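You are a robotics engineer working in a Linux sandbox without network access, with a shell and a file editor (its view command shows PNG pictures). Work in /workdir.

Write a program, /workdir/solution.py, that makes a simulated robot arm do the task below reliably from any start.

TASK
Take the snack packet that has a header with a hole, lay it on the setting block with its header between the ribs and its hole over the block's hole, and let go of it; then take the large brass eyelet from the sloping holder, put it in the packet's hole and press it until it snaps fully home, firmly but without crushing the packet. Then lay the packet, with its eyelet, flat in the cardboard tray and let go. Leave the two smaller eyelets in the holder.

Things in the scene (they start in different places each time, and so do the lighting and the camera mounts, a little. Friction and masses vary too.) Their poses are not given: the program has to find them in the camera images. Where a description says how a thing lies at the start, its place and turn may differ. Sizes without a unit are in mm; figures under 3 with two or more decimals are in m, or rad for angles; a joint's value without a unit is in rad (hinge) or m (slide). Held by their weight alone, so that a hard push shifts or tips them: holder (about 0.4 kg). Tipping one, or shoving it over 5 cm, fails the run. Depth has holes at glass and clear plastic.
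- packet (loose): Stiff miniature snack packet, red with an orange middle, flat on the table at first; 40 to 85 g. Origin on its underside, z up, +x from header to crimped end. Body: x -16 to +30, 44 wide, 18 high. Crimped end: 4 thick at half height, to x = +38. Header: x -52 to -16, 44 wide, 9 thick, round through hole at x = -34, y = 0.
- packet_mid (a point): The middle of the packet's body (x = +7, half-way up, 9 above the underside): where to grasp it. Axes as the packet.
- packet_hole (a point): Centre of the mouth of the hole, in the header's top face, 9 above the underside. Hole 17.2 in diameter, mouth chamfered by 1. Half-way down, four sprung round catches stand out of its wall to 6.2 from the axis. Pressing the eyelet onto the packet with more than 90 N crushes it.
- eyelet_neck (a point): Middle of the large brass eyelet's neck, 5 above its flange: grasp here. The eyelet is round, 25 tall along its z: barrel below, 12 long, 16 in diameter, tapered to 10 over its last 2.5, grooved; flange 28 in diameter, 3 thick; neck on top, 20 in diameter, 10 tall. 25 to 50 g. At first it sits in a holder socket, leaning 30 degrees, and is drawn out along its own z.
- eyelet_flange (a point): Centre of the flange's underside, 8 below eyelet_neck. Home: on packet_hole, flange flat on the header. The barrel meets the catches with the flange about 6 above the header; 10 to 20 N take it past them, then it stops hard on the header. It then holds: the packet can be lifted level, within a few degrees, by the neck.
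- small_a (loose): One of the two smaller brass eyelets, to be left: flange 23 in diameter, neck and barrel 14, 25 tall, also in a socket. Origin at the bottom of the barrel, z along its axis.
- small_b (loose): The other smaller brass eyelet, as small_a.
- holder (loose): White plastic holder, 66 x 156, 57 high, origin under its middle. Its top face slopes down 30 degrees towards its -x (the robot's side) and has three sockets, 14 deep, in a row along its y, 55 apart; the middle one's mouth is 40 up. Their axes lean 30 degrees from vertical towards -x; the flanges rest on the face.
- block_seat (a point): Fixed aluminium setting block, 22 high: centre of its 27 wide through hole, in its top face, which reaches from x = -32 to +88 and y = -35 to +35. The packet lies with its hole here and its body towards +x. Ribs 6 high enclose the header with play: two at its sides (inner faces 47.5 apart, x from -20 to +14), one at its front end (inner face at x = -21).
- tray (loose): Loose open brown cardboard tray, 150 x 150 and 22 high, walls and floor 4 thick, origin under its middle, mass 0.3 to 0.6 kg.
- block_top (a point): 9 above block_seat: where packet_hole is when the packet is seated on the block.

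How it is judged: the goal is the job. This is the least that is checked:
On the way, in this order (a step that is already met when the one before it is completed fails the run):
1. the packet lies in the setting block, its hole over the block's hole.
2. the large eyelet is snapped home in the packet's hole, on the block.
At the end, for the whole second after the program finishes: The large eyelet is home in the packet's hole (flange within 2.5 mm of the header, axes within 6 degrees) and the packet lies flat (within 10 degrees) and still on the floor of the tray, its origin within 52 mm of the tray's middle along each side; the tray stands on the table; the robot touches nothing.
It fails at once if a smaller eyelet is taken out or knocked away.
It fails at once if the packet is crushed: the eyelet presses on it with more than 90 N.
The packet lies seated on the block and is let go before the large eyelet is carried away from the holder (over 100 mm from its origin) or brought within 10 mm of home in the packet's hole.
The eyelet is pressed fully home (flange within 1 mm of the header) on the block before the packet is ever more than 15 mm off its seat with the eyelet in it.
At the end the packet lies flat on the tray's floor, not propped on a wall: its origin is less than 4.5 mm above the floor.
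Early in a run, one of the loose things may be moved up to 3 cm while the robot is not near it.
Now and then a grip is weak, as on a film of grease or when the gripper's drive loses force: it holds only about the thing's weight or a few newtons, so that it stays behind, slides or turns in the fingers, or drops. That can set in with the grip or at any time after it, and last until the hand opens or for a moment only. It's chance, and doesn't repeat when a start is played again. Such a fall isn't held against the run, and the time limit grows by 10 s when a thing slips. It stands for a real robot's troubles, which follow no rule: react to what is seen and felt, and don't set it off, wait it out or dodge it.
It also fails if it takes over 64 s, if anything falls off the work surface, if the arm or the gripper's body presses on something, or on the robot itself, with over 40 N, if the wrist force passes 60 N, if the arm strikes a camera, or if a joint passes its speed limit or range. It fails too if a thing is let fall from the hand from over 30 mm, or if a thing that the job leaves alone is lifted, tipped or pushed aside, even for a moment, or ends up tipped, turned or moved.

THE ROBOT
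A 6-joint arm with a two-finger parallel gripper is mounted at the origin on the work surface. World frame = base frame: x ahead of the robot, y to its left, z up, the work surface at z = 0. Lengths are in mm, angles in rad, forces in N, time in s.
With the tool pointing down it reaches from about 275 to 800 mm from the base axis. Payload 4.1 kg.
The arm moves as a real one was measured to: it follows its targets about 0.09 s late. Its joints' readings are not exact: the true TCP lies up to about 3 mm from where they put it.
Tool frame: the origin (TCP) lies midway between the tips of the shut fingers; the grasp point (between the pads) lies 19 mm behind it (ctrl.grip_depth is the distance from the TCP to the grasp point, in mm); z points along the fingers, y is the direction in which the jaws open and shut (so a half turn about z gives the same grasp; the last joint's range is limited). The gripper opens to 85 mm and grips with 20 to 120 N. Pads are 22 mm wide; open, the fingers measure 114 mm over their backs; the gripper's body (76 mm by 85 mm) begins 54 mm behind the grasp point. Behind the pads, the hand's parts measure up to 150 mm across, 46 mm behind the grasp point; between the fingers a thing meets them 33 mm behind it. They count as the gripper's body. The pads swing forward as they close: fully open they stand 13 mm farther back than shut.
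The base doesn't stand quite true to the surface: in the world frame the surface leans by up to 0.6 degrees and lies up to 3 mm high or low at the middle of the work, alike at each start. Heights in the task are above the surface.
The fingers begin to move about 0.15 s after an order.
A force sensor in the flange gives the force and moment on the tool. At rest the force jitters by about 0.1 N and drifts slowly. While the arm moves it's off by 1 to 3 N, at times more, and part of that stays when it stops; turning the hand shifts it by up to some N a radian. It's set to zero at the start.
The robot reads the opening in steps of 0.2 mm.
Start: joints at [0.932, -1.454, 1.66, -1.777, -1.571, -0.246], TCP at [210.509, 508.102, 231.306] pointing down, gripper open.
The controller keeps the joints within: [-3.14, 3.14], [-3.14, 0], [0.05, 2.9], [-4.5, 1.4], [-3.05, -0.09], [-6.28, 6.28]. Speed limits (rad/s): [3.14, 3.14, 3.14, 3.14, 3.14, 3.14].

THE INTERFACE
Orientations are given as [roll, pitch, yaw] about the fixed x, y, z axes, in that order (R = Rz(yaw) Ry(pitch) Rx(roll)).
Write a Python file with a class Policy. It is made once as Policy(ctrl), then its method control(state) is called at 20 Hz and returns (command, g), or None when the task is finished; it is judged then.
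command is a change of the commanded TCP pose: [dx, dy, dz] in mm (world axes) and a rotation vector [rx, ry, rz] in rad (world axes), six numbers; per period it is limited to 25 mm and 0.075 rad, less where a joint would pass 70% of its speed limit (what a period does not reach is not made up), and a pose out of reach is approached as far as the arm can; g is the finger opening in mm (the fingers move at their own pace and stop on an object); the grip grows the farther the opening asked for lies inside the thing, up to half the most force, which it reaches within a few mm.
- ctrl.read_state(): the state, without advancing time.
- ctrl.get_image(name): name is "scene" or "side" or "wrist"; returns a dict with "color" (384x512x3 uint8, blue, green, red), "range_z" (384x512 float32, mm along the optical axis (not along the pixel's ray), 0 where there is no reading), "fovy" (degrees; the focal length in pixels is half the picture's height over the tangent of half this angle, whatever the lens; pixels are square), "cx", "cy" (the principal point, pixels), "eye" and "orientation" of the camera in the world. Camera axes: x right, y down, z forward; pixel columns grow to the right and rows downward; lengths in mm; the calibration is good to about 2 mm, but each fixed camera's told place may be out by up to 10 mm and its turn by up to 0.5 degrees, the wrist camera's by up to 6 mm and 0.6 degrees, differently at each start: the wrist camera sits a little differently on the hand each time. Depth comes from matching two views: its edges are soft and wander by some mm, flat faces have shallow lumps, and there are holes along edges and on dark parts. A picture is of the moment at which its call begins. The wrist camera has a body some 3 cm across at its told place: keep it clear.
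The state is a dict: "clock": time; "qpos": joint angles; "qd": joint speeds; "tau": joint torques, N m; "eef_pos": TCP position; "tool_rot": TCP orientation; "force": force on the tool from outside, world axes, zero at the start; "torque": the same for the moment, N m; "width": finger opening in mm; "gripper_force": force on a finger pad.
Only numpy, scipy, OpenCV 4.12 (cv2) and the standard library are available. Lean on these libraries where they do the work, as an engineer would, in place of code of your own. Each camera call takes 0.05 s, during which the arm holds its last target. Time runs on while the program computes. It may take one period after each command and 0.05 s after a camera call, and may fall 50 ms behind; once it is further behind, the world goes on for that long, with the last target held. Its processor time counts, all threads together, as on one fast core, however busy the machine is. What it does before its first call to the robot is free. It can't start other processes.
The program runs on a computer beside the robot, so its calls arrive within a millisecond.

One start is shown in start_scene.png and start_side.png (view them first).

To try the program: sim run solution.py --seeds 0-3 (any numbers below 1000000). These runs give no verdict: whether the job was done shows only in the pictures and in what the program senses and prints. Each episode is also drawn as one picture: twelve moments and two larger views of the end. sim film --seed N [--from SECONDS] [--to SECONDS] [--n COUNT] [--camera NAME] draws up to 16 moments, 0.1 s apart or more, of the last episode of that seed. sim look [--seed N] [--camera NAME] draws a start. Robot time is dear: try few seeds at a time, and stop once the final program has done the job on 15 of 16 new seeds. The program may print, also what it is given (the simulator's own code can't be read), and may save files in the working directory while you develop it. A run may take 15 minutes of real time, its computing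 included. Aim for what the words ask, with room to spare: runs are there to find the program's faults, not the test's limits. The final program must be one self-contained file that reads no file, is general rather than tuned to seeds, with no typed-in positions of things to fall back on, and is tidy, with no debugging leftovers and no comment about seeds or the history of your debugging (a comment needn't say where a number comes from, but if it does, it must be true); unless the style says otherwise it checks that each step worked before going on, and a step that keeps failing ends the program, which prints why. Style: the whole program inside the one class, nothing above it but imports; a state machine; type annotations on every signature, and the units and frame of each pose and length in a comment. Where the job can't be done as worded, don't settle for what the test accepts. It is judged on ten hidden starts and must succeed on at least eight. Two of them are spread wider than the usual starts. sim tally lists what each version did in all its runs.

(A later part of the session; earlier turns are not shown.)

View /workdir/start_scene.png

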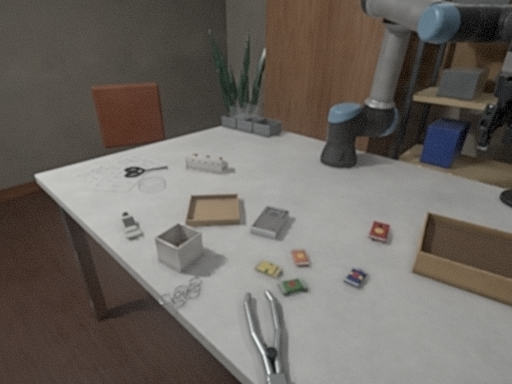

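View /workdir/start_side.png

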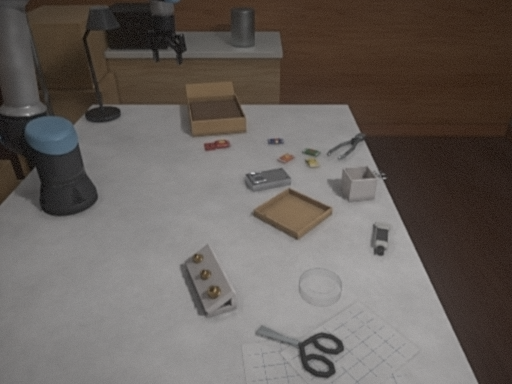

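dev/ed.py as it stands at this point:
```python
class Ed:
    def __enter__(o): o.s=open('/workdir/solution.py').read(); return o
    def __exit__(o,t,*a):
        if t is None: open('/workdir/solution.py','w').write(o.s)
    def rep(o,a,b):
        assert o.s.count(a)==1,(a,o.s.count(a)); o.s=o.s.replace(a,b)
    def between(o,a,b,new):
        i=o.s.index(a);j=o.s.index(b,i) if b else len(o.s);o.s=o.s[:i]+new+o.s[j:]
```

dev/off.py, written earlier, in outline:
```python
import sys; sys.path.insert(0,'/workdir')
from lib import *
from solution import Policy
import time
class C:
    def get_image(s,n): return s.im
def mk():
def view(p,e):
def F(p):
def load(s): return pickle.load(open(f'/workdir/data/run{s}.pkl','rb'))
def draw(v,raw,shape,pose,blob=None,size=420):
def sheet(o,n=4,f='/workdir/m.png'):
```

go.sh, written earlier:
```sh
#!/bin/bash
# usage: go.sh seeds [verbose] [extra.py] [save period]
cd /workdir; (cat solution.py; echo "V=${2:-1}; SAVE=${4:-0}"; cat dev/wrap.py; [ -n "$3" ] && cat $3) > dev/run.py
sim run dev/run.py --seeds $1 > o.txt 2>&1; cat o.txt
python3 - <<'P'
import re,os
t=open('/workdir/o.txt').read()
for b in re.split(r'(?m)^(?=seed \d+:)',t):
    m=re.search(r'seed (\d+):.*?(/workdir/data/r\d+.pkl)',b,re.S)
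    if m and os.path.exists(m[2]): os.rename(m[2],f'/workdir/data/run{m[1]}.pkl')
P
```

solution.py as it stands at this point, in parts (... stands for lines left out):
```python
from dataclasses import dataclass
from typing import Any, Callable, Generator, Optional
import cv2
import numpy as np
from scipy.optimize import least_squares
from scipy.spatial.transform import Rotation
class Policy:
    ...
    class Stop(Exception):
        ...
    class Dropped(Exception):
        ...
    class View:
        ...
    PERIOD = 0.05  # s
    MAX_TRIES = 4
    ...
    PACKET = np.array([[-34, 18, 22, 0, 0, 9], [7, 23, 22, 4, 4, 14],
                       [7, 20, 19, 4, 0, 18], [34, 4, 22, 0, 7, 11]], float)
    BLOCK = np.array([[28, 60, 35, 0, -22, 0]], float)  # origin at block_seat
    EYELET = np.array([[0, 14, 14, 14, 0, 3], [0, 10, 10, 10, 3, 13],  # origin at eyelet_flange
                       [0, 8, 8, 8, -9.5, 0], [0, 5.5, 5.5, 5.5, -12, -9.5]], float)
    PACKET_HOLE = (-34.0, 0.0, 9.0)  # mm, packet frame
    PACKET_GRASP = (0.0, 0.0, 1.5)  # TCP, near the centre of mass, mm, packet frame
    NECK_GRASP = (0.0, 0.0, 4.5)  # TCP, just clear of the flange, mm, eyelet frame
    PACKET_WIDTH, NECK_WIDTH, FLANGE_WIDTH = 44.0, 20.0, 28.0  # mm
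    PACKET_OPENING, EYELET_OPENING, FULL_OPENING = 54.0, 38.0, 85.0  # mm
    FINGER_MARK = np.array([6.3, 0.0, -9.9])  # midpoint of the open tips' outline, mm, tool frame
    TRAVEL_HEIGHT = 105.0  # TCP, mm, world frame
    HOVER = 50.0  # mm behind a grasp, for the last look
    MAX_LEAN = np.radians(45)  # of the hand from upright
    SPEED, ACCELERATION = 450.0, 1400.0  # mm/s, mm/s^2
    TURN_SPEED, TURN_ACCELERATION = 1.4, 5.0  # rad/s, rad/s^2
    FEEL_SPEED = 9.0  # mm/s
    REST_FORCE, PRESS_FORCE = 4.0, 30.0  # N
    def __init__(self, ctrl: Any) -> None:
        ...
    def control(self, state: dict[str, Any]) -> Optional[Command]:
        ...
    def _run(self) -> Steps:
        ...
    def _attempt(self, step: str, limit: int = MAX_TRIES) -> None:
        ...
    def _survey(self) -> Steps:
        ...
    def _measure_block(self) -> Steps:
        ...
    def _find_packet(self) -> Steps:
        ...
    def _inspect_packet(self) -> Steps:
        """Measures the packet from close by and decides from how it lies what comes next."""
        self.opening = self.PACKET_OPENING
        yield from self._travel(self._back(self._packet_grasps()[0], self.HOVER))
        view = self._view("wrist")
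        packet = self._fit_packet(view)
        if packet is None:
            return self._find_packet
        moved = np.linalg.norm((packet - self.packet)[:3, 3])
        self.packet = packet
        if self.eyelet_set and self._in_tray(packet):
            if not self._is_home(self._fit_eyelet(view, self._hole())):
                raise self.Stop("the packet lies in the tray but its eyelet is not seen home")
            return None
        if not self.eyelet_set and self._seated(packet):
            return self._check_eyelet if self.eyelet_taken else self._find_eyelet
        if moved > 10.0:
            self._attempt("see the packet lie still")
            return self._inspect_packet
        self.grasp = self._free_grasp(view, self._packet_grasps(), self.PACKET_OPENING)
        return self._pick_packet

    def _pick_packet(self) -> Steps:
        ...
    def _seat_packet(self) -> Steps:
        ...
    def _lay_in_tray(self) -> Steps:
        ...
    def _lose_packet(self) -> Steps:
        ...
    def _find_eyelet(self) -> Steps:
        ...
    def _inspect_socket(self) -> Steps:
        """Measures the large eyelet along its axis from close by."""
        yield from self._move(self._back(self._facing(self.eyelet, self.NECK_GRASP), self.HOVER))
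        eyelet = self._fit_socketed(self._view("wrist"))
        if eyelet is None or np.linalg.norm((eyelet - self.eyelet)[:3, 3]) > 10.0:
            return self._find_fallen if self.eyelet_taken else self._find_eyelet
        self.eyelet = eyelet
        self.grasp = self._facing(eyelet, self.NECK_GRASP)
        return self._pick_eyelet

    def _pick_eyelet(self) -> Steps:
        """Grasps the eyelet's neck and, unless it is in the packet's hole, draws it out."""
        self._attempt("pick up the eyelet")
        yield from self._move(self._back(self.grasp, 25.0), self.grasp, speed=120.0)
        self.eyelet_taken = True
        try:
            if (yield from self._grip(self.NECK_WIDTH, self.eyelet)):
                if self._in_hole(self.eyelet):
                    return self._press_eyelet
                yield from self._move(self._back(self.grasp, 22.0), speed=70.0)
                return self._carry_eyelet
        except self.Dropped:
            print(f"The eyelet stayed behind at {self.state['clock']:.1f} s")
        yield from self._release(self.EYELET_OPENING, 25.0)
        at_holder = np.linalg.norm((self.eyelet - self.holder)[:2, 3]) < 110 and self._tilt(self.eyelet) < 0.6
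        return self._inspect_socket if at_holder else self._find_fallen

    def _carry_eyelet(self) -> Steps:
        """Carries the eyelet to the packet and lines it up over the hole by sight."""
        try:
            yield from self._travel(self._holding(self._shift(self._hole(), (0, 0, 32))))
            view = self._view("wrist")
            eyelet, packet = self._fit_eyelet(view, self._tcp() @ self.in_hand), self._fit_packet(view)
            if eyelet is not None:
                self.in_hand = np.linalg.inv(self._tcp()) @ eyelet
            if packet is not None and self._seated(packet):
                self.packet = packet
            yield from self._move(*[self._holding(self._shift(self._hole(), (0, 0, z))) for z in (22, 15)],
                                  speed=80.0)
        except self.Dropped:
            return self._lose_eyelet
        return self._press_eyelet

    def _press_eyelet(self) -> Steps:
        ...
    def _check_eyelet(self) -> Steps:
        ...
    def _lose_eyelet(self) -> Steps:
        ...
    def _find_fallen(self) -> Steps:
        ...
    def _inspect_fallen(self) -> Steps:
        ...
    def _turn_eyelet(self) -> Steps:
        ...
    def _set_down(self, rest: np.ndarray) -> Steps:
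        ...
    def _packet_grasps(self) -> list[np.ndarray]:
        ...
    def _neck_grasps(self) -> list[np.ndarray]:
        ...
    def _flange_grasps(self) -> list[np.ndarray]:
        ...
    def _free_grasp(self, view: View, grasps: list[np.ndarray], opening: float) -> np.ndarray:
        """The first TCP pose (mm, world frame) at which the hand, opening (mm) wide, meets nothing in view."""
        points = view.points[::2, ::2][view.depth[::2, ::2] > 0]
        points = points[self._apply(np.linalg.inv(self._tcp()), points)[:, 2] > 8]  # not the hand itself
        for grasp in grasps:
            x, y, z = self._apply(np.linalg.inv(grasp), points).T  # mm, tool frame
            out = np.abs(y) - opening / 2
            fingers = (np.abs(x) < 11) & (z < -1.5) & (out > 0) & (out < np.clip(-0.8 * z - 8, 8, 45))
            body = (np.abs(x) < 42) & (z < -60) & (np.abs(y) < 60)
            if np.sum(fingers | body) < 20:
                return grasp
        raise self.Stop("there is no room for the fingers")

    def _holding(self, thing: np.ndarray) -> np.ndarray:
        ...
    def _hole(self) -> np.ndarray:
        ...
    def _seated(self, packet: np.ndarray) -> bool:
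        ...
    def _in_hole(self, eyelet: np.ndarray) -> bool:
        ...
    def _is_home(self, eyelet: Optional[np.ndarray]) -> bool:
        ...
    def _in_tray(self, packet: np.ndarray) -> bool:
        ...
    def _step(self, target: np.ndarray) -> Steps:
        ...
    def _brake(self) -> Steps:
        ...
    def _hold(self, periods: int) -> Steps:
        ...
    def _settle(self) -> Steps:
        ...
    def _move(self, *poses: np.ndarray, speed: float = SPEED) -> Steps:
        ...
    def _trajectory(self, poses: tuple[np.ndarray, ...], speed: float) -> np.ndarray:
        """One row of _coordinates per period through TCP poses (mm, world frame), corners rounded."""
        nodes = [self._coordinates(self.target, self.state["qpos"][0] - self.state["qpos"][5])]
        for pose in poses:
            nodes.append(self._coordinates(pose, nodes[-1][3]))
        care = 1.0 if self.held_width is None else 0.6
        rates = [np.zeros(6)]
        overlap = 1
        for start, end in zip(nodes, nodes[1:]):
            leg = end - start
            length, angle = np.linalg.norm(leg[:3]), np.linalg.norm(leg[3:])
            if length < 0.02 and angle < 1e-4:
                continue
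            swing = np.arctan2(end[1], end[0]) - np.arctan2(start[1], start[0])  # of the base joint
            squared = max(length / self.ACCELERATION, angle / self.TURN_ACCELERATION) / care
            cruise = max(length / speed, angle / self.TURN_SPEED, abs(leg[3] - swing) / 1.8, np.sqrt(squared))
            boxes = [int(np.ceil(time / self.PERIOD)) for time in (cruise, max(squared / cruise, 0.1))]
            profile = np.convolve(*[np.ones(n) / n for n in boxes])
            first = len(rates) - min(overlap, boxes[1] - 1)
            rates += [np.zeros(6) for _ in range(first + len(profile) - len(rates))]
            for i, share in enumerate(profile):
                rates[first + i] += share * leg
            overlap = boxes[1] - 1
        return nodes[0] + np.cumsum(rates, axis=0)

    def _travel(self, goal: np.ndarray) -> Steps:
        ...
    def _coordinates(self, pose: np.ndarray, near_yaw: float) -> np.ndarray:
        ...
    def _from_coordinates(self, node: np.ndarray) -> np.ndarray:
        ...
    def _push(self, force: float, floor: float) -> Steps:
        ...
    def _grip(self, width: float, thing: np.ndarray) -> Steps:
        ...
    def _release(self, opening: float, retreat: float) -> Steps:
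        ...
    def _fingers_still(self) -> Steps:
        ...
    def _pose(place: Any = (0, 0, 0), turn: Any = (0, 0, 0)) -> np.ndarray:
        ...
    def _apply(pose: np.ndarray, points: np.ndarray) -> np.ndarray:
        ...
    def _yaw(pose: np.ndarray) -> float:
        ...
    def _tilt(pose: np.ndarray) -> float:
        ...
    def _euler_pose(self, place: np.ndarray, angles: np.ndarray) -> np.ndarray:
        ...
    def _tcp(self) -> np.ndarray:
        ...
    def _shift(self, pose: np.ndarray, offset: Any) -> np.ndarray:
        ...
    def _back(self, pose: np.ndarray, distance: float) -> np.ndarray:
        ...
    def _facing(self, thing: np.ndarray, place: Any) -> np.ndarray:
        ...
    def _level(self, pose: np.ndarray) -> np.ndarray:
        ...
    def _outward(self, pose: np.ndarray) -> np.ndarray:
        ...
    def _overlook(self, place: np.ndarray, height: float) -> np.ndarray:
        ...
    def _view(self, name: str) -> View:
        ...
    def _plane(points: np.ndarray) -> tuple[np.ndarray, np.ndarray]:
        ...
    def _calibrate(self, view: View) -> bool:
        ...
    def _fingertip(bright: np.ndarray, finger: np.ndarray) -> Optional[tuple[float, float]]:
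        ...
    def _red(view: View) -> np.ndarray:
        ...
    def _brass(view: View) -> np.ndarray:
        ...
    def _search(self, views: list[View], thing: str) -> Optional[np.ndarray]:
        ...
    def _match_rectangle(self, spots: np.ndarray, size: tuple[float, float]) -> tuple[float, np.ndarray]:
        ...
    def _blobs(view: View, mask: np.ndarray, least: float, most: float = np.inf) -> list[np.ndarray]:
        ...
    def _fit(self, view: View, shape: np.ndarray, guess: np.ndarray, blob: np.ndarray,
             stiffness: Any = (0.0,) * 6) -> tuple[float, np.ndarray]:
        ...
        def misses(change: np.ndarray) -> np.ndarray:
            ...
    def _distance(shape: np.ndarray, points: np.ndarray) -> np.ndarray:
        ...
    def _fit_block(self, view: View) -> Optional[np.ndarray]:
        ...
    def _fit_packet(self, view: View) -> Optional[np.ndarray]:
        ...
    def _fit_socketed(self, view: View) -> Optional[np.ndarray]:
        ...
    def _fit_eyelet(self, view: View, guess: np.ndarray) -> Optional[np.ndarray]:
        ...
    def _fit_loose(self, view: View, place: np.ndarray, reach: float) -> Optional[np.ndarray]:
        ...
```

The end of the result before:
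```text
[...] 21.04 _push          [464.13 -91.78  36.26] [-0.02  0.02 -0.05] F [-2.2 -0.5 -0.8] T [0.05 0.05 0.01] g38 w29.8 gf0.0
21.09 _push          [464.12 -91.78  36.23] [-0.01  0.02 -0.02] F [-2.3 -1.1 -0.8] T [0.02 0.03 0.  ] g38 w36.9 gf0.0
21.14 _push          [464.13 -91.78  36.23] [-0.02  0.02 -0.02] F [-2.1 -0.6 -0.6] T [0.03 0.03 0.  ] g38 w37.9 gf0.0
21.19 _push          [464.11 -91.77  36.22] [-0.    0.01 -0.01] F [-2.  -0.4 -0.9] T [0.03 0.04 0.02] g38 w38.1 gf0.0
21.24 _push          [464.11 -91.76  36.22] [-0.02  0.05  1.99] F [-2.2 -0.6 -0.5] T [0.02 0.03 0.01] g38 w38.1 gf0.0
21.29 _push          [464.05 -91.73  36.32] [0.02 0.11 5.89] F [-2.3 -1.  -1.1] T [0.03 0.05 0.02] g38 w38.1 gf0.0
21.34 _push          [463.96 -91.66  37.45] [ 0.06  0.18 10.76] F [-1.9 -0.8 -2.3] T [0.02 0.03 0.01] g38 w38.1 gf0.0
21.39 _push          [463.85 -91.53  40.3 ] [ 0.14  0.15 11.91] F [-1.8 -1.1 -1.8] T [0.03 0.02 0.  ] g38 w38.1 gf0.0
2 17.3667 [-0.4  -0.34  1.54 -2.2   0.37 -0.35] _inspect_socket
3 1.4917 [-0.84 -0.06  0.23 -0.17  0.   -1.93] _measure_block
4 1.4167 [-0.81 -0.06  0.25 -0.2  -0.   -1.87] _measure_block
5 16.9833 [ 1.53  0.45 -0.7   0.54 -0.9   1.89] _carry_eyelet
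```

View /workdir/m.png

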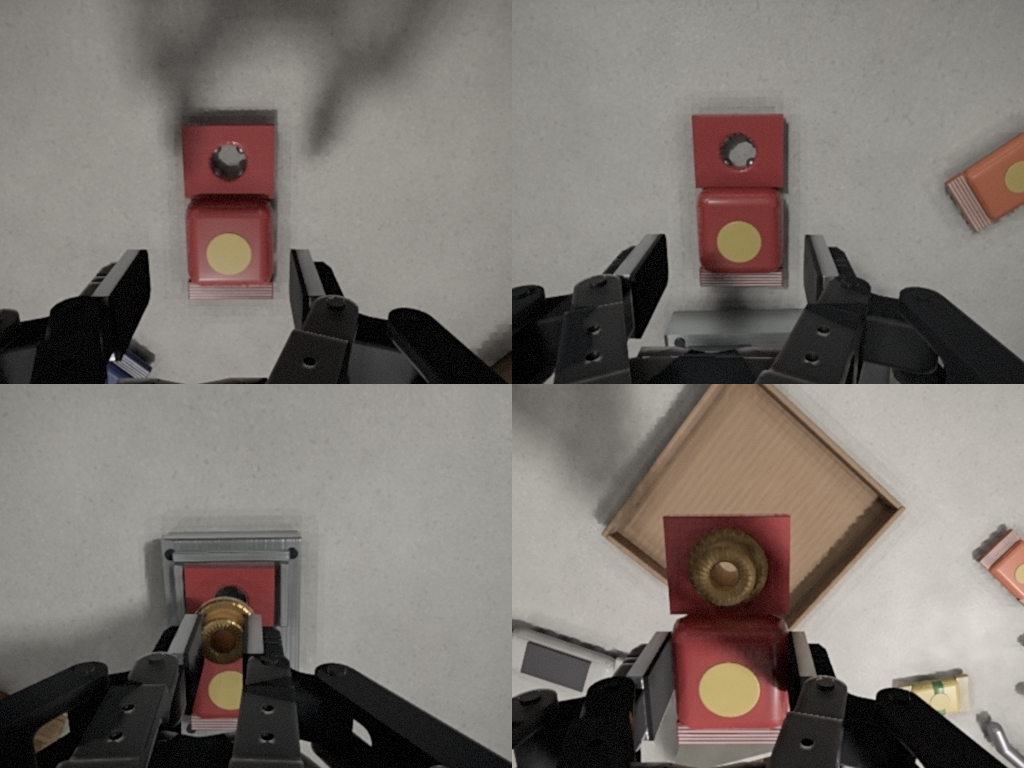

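```bash
cd /workdir/dev; python3 - <<'E'
from ed import Ed
with Ed() as e:
    e.rep('''        points = view.points[::2, ::2][view.depth[::2, ::2] > 0]
        points = points[self._apply(np.linalg.inv(self._tcp()), points)[:, 2] > 8]  # not the hand itself
''','''        hand = self._apply(np.linalg.inv(self._tcp()), view.points)[..., 2] < 8
        usable = (cv2.dilate(hand.astype(np.uint8), np.ones((21, 21))) == 0) & (view.depth > 0)
        points = view.points[::2, ::2][usable[::2, ::2]]
''')
    e.rep('''            view = self._view("wrist")
            eyelet, packet = self._fit_eyelet(view, self._tcp() @ self.in_hand), self._fit_packet(view)
''','''            eyelet = self._fit_eyelet(self._view("wrist"), self._tcp() @ self.in_hand)
''')
    e.rep('''            if packet is not None and self._seated(packet):
                self.packet = packet
''','')
    e.rep("self.NECK_GRASP), self.HOVER))\n        eyelet = self._fit_socketed","self.NECK_GRASP), self.HOVER), speed=250.0)\n        eyelet = self._fit_socketed")
    e.rep("cruise = max(length / speed, angle","cruise = max(length / min(speed, care * self.SPEED), angle")
    e.rep('''/ self.TURN_SPEED, abs(leg[3] - swing) / 1.8, np.sqrt(squared))''','''/ self.TURN_SPEED,
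                         abs(leg[3] - swing) / 1.8, np.sqrt(squared))''')
E
python3 - <<'E'
from off import *
for s in (2,3,4,5):
  r=load(s);p=mk();p.white=r['white']
  for i in range(4,len(r['img'])):
    view_=view(p,r['img'][i]);pk=p._fit_packet(view_)
    if pk is None or not 45<(np.linalg.inv(p._tcp())@pk)[2,3]<60: continue
    p.packet=pk;out=[]
    hand = p._apply(np.linalg.inv(p._tcp()), view_.points)[..., 2] < 8
    for k in (1,11,21):
      usable = (cv2.dilate(hand.astype(np.uint8), np.ones((k, k))) == 0) & (view_.depth > 0)
      pts=view_.points[::2,::2][usable[::2,::2]]
      x,y,z=p._apply(np.linalg.inv(p._packet_grasps()[0]),pts).T;o=abs(y)-27
      out.append(int(((np.abs(x) < 11) & (z < -1.5) & (o > 0) & (o < np.clip(-0.8 * z - 8, 8, 45))).sum()))
    print(s,i,out)
E
cat > dropE.py <<'E'

_P=Policy
class Policy(_P):
    t0=None;n=0
    def control(s,st):
        r=_P.control(s,st)
        if r is not None and s.cur=='_carry_eyelet':
            if s.t0 is None: s.t0=st['clock']+0.6+(s.holder[0,3]*7.3%1)*0.9
            if st['clock']>s.t0 and s.n<3: s.n+=1; return r[0],24.0
        return r
E
cd ..; dev/go.sh 6-9 1 dev/dropE.py 20 | grep -v _search | awk '/^seed|peaks/{print; on=0} /_carry/{on=1} on'
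```

```text
2 5 [18, 0, 0]
2 7 [13, 0, 0]
2 9 [7, 0, 0]
2 13 [21, 1, 1]
2 16 [16, 0, 0]
3 5 [23, 0, 0]
3 7 [16, 0, 0]
3 11 [6, 0, 0]
3 14 [18, 0, 0]
4 5 [15, 0, 0]
4 7 [15, 0, 0]
4 11 [18, 0, 0]
4 14 [14, 0, 0]
5 5 [24, 0, 0]
5 7 [10, 0, 0]
5 11 [14, 0, 0]
5 14 [17, 0, 0]
seed 6: ran (22.63 s, 1.68 s of it while the program computed)
  peaks (forces smoothed over 0.04 s; joint_speed as a share of its limit): {'wrist_N': 9.1, 'joint_speed': 0.6}
     15.4 _carry_eyelet
     17.2 _lose_eyelet
    The eyelet slipped at 17.2 s
     18.1 _find_fallen
     19.0     _fit_loose  #10 [0.76, 0.82, 0.8, 0.76, 0.75, 0.74, 0.71, 0.68, 0.76, 0.74, 0.69, 0.68, 0.77, 0.73, 0.76, 0.68, 0.67, 0.67, 0.63, 0.64, 0.63, 0.59, 0.69, 0.71, 0.71, 0.71, 0.67, 0.69, 0.67, 0.45, 0.58, 0.6, 0.6, 0.71, 0.57, 0.68, 0.64, 0.65, 0.58, 0.62, 0.6, 0.61] [453.8 -15.   42.2] [-180.    20.2 -116.7]  | tool [ 30.8   7.2 147.7] [  0.  -20.2 -62.7] 0.94s
     19.0 _inspect_fallen
     20.6     _fit_loose  #11 [0.82, 0.9, 0.82, 0.81, 0.82, 0.89, 0.85, 0.81, 0.79, 0.75, 0.71, 0.76, 0.78, 0.79] [453.7 -15.1  43.1] [-180.    17.2 -118.4]  | tool [29.9  9.8 61.8] [  0.  -17.2 -60.9] 0.44s
     21.3     _fit_eyelet  #12 [0.86] [453.6 -15.   42.4] [ 176.9   17.2 -118.4]  | tool [30.2  9.9 62.6] [ -3.1 -17.2 -61. ] | hole [-1.3 -2.7 11.2] [ 177.2   17.1 -118.9] 0.03s
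    Stopped at 21.3 s: there is no room for the fingers
seed 7: ran (24.01 s, 0.91 s of it while the program computed)
  peaks (forces smoothed over 0.04 s; joint_speed as a share of its limit): {'wrist_N': 11.81, 'joint_speed': 0.62}
     17.7 _carry_eyelet
     19.2 _lose_eyelet
    The eyelet slipped at 19.2 s
     20.1 _find_fallen
     21.0     _fit_loose  #10 [0.88, 0.84, 0.76, 0.79, 0.81, 0.77, 0.77, 0.7, 0.87, 0.86, 0.84, 0.82, 0.77, 0.75] [527.4 -81.7  28.2] [ 0.   0.  -5.7]  | tool [-15.9  27.2 161.6] [180.   0. 180.] 0.34s
     21.0 _inspect_fallen
     22.1     _fit_loose  #11 [0.82, 0.76, 0.74, 0.73, 0.73, 0.75, 0.75, 0.73, 0.83, 0.81, 0.83, 0.69, 0.73, 0.72] [527.8 -80.9  32.8] [-180.    81.2   50.1]  | tool [29.6 10.8 72.1] [ -0.2 -81.2 124.3] 0.34s
     22.7     _fit_eyelet  #12 [0.83] [527.6 -80.9  33. ] [-179.9   80.7   50.1]  | tool [29.9 10.9 72. ] [  0.1 -80.7 124.2] | hole [45.3  2.1  2. ] [177.1  81.3  52.9] 0.02s
    Stopped at 22.7 s: there is no room for the fingers
seed 8: ran (48.72 s, 1.02 s of it while the program computed)
  peaks (forces smoothed over 0.04 s; joint_speed as a share of its limit): {'wrist_N': 29.07, 'joint_speed': 0.59}
     25.3 _carry_eyelet
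     26.4 _lose_eyelet
    The eyelet slipped at 26.4 s
     27.2 _find_fallen
     28.0     _fit_loose  #13 [0.78, 0.82, 0.94, 0.94, 0.78, 0.8, 0.7, 0.72, 0.86, 0.71, 0.86, 0.82, 0.76, 0.86] [ 469.9 -169.4   10.4] [ 0.  56.9 75.2]  | tool [ 19.8   4.3 179.6] [-180.   -56.9  113.6] 0.33s
     28.0 _inspect_fallen
     29.1     _fit_loose  #14 [0.76, 0.79, 0.96, 0.96, 0.78, 0.79, 0.76, 0.74, 0.77, 0.69, 0.82, 0.88, 0.76, 0.85] [ 469.9 -169.9   10.5] [ 0.  56.9 77.7]  | tool [30.   9.4 94.4] [179.9 -56.9 111.2] 0.37s
     29.7     _fit_eyelet  #15 [0.95] [ 470.  -169.9   10.5] [ 1.2 56.5 77.6]  | tool [30.   9.5 94.5] [-178.8  -56.5  111.2] | hole [ -27.7 -208.5  -19.9] [-0.4 56.6 58.8] 0.02s
     31.5     _fit_eyelet  #16 [0.94] [ 468.8 -168.9    9.5] [ 1.4 59.7 77.7]  | tool [ 0.1  1.3 56. ] [-179.8  -14.7 -179.9] | hole [ -28.5 -207.2  -20.9] [-0.3 59.8 58.6] 0.02s
     31.5 _pick_eyelet
     33.3 _carry_eyelet
     35.6     _fit_eyelet  #17 [0.76] [433.6  37.3  63.6] [ 1.3 -2.6 17.5]  | tool [1.2 0.2 6.2] [-178.6  -12.1 -179.9] | hole [-0.4  0.5 31.7] [ 0.8 -3.2 -0. ] 0.02s
     36.2 _press_eyelet
     36.2 _push
     39.5 _check_eyelet
     40.5     _fit_packet  #18 [0.54, 0.9] [466.7  46.9  22.7] [ 0.4  0.2 17.1]  | tool [-0.6 -0.8 51.2] [-179.6   -0.2 -179.6] | blk [ 0.4 -0.1 -0.2] [ 0.4  0.2 -0.5] 0.05s
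     40.5     _fit_eyelet  #18 [0.96] [433.8  36.5  32. ] [-0.2  1.2 17.1]  | tool [34.  -0.7 42. ] [ 179.8   -1.2 -179.6] | hole [-0.6 -0.1  0.1] [-0.6  1.  -0. ] 0.02s
     40.5 _pick_packet
     41.6 _lay_in_tray
     44.2     _fit_packet  #20 [0.51, 0.9] [583.2 -66.4  50.6] [ 0.4  0.2 17.3]  | tool [0.2 0.1 2. ] [-179.2   -0.4  179.8] 0.05s
     44.9 _push
     47.0 _inspect_packet
     47.3     _fit_packet  #21 [0.49, 0.95] [583.8 -66.1   5.1] [ 0.5  3.  17.5]  | tool [-0.6  0.2 52.4] [-179.5   -3.   179.7] 0.04s
     47.3     _fit_eyelet  #21 [0.96] [551.2 -76.5  16.1] [ 0.4  2.9 17.5]  | tool [33.6 -0.1 41.4] [-179.6   -2.9  179.7] | hole [-0.8 -0.   0.2] [-0.1 -0.1  0. ] 0.02s
    Done at 47.3 s
seed 9: ran (62.04 s, 2.39 s of it while the program computed)
  peaks (forces smoothed over 0.04 s; joint_speed as a share of its limit): {'wrist_N': 28.64, 'joint_speed': 0.6}
     17.1 _carry_eyelet
     18.3 _lose_eyelet
    The eyelet slipped at 18.3 s
     19.1 _find_fallen
     19.9     _fit_loose  #10 [0.67, 0.68, 0.72, 0.72, 0.72, 0.75, 0.65, 0.65, 0.72, 0.81, 0.77, 0.7, 0.73, 0.78, 0.81, 0.91, 0.75, 0.72, 0.76, 0.73, 0.74, 0.73, 0.79, 0.76, 0.71, 0.73, 0.79, 0.8] [ 353.6 -111.5   14.3] [-180.    0. -171.]  | tool [ 53.2  95.7 175.7] [-0.  0. -0.] 0.70s
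     19.9 _inspect_fallen
     21.4     _fit_loose  #11 [0.88, 0.95, 0.85, 0.77, 0.76, 0.88, 0.85, 0.79, 0.97, 0.93, 0.82, 0.82, 0.83, 0.83] [ 354.6 -111.    15.4] [-180.    16.7  -77.2]  | tool [29.  10.3 89.6] [  0.  -16.6 -93.8] 0.43s
     22.0     _fit_eyelet  #12 [0.97] [ 354.6 -110.8   15.5] [178.9  12.5 -77.1]  | tool [28.9 10.6 89.5] [ -1.1 -12.5 -93.8] | hole [-122.9  -54.   -18.5] [179.7  12.2 -94.7] 0.02s
     24.0     _fit_eyelet  #13 [0.97] [ 354.3 -109.8   14.7] [177.4  10.5 -77. ]  | tool [-0.2  0.  43.9] [ -1.5 -39.5  -0.1] | hole [-122.9  -52.9  -19.2] [178.2  10.2 -94.6] 0.03s
     24.0 _turn_eyelet
    The eyelet slipped at 25.6 s
     26.5 _inspect_fallen
     27.5     _fit_loose  #14 [0.9, 0.98, 0.91, 0.89, 0.92, 0.78, 0.78, 0.91, 0.87, 0.87, 0.85, 0.95, 0.88, 0.84] [ 356.5 -119.9   14.5] [-180.     0.   -76.4]  | tool [40.2 10.2 90.5] [ 0. -0. -0.] 0.40s
     28.1     _fit_eyelet  #15 [0.98] [ 356.4 -119.8   14.3] [-179.3   -0.1  -76.4]  | tool [40.3 10.3 90.7] [0.7 0.1 0. ] | hole [-123.9  -63.2  -19.6] [-178.5   -0.4  -94.2] 0.02s
     29.3     _fit_eyelet  #16 [0.97] [ 356.1 -119.    13.3] [179.9   0.8 -76.4]  | tool [-0.4  0.2 44.1] [ -0.8 -30.6  -0. ] | hole [-124.   -62.3  -20.7] [-179.4    0.5  -94.2] 0.03s
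     29.3 _turn_eyelet
     32.1 _push
     33.8 _inspect_fallen
     34.9     _fit_loose  #17 [0.61, 0.63, 0.63, 0.85, 0.67, 0.67, 0.83, 0.66, 0.95, 0.71, 0.64, 0.87, 0.63, 0.95] [ 357.8 -122.6   14.7] [180.   71.6 -77.1]  | tool [34.   9.2 90.3] [ -0.  -71.6   0.1] 0.35s
     35.4     _fit_eyelet  #18 [0.96] [ 357.6 -122.4   14.3] [179.7  73.2 -77.2]  | tool [33.6  9.3 90.7] [ -0.3 -73.2   0.2] | hole [-123.6  -66.   -19.6] [-177.7   72.9  -92.4] 0.03s
     36.5     _fit_eyelet  #19 [0.96] [ 357.3 -121.6   13.6] [179.   71.7 -77.1]  | tool [ 0.5  0.  45.5] [ 179.1  -79.3 -179.9] | hole [-123.5  -65.2  -20.3] [-178.6   71.4  -92.5] 0.02s
     36.5 _turn_eyelet
     39.4 _push
     41.5 _inspect_fallen
     42.5     _fit_loose  #20 [0.72, 0.8, 0.77, 0.96, 0.74, 0.67, 0.78, 0.76, 0.8, 0.7, 0.71, 0.8, 0.72, 0.72] [ 356.3 -122.5   12.7] [ -0.  59. 109.]  | tool [30.8 11.2 92.4] [-180.   -59.   173.8] 0.36s
     43.1     _fit_eyelet  #21 [0.95] [ 356.4 -122.7   12.6] [  0.3  58.4 109. ]  | tool [30.8 11.2 92.4] [-179.7  -58.4  173.8] | hole [-124.7  -65.9  -21.3] [-1.2 58.8 90.1] 0.02s
     44.5     _fit_eyelet  #22 [0.92] [ 356.1 -121.    11.2] [ -1.3  59.1 109.1]  | tool [-0.6 -0.3 55.9] [178.4 -14.1 180. ] | hole [-124.5  -64.2  -22.7] [-2.7 59.4 90.1] 0.02s
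     44.5 _pick_eyelet
     46.4 _carry_eyelet
     48.9     _fit_eyelet  #23 [0.76] [455.6 -21.2  63.9] [ 2.7 -0.3 17.7]  | tool [1.1 0.6 7. ] [-178.9  -13.8  180. ] | hole [ 0.   0.8 31.2] [ 2.4 -1.  -0. ] 0.02s
     49.5 _press_eyelet
     49.5 _push
     52.8 _check_eyelet
     53.8     _fit_packet  #24 [0.5, 0.91] [488.1 -11.5  23.3] [ 1.   0.8 18.7]  | tool [-0.5 -0.2 51.3] [-179.1   -0.8  179.1] | blk [-0.1 -0.4 -0.6] [1.  0.8 1.1] 0.05s
     53.8     _fit_eyelet  #24 [0.94] [455.3 -22.4  32.7] [ 1.   0.7 18.7]  | tool [34.  -0.5 41.9] [-179.    -0.6  179.1] | hole [-0.7  0.3 -0. ] [ 0.1 -0.1 -0. ] 0.02s
     53.8 _pick_packet
     54.9 _lay_in_tray
     57.5     _fit_packet  #26 [0.46, 0.84] [685.8 -47.   52.4] [-0.5 -0.3 19. ]  | tool [-0.2  0.3  2.1] [-179.6   -0.5  179.7] 0.05s
     58.2 _push
     60.3 _inspect_packet
     60.6     _fit_packet  #27 [0.58, 0.97] [685.4 -47.4   6.4] [ 0.5  3.3 18.3]  | tool [ 0.1  0.  52.9] [-179.5   -3.3 -179.6] 0.05s
     60.6     _fit_eyelet  #27 [0.94] [653.1 -58.4  17.6] [ 0.6  2.8 18.3]  | tool [34.2 -0.1 41.8] [-179.4   -2.8 -179.7] | hole [-0.7 -0.3  0.2] [ 0.1 -0.5  0. ] 0.02s
    Done at 60.6 s
seed 6 drawn, picture: /workdir/pics/film_28_6.png
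seed 7 drawn, picture: /workdir/pics/film_28_7.png
seed 8 drawn, picture: /workdir/pics/film_28_8.png
seed 9 drawn, picture: /workdir/pics/film_28_9.png
```

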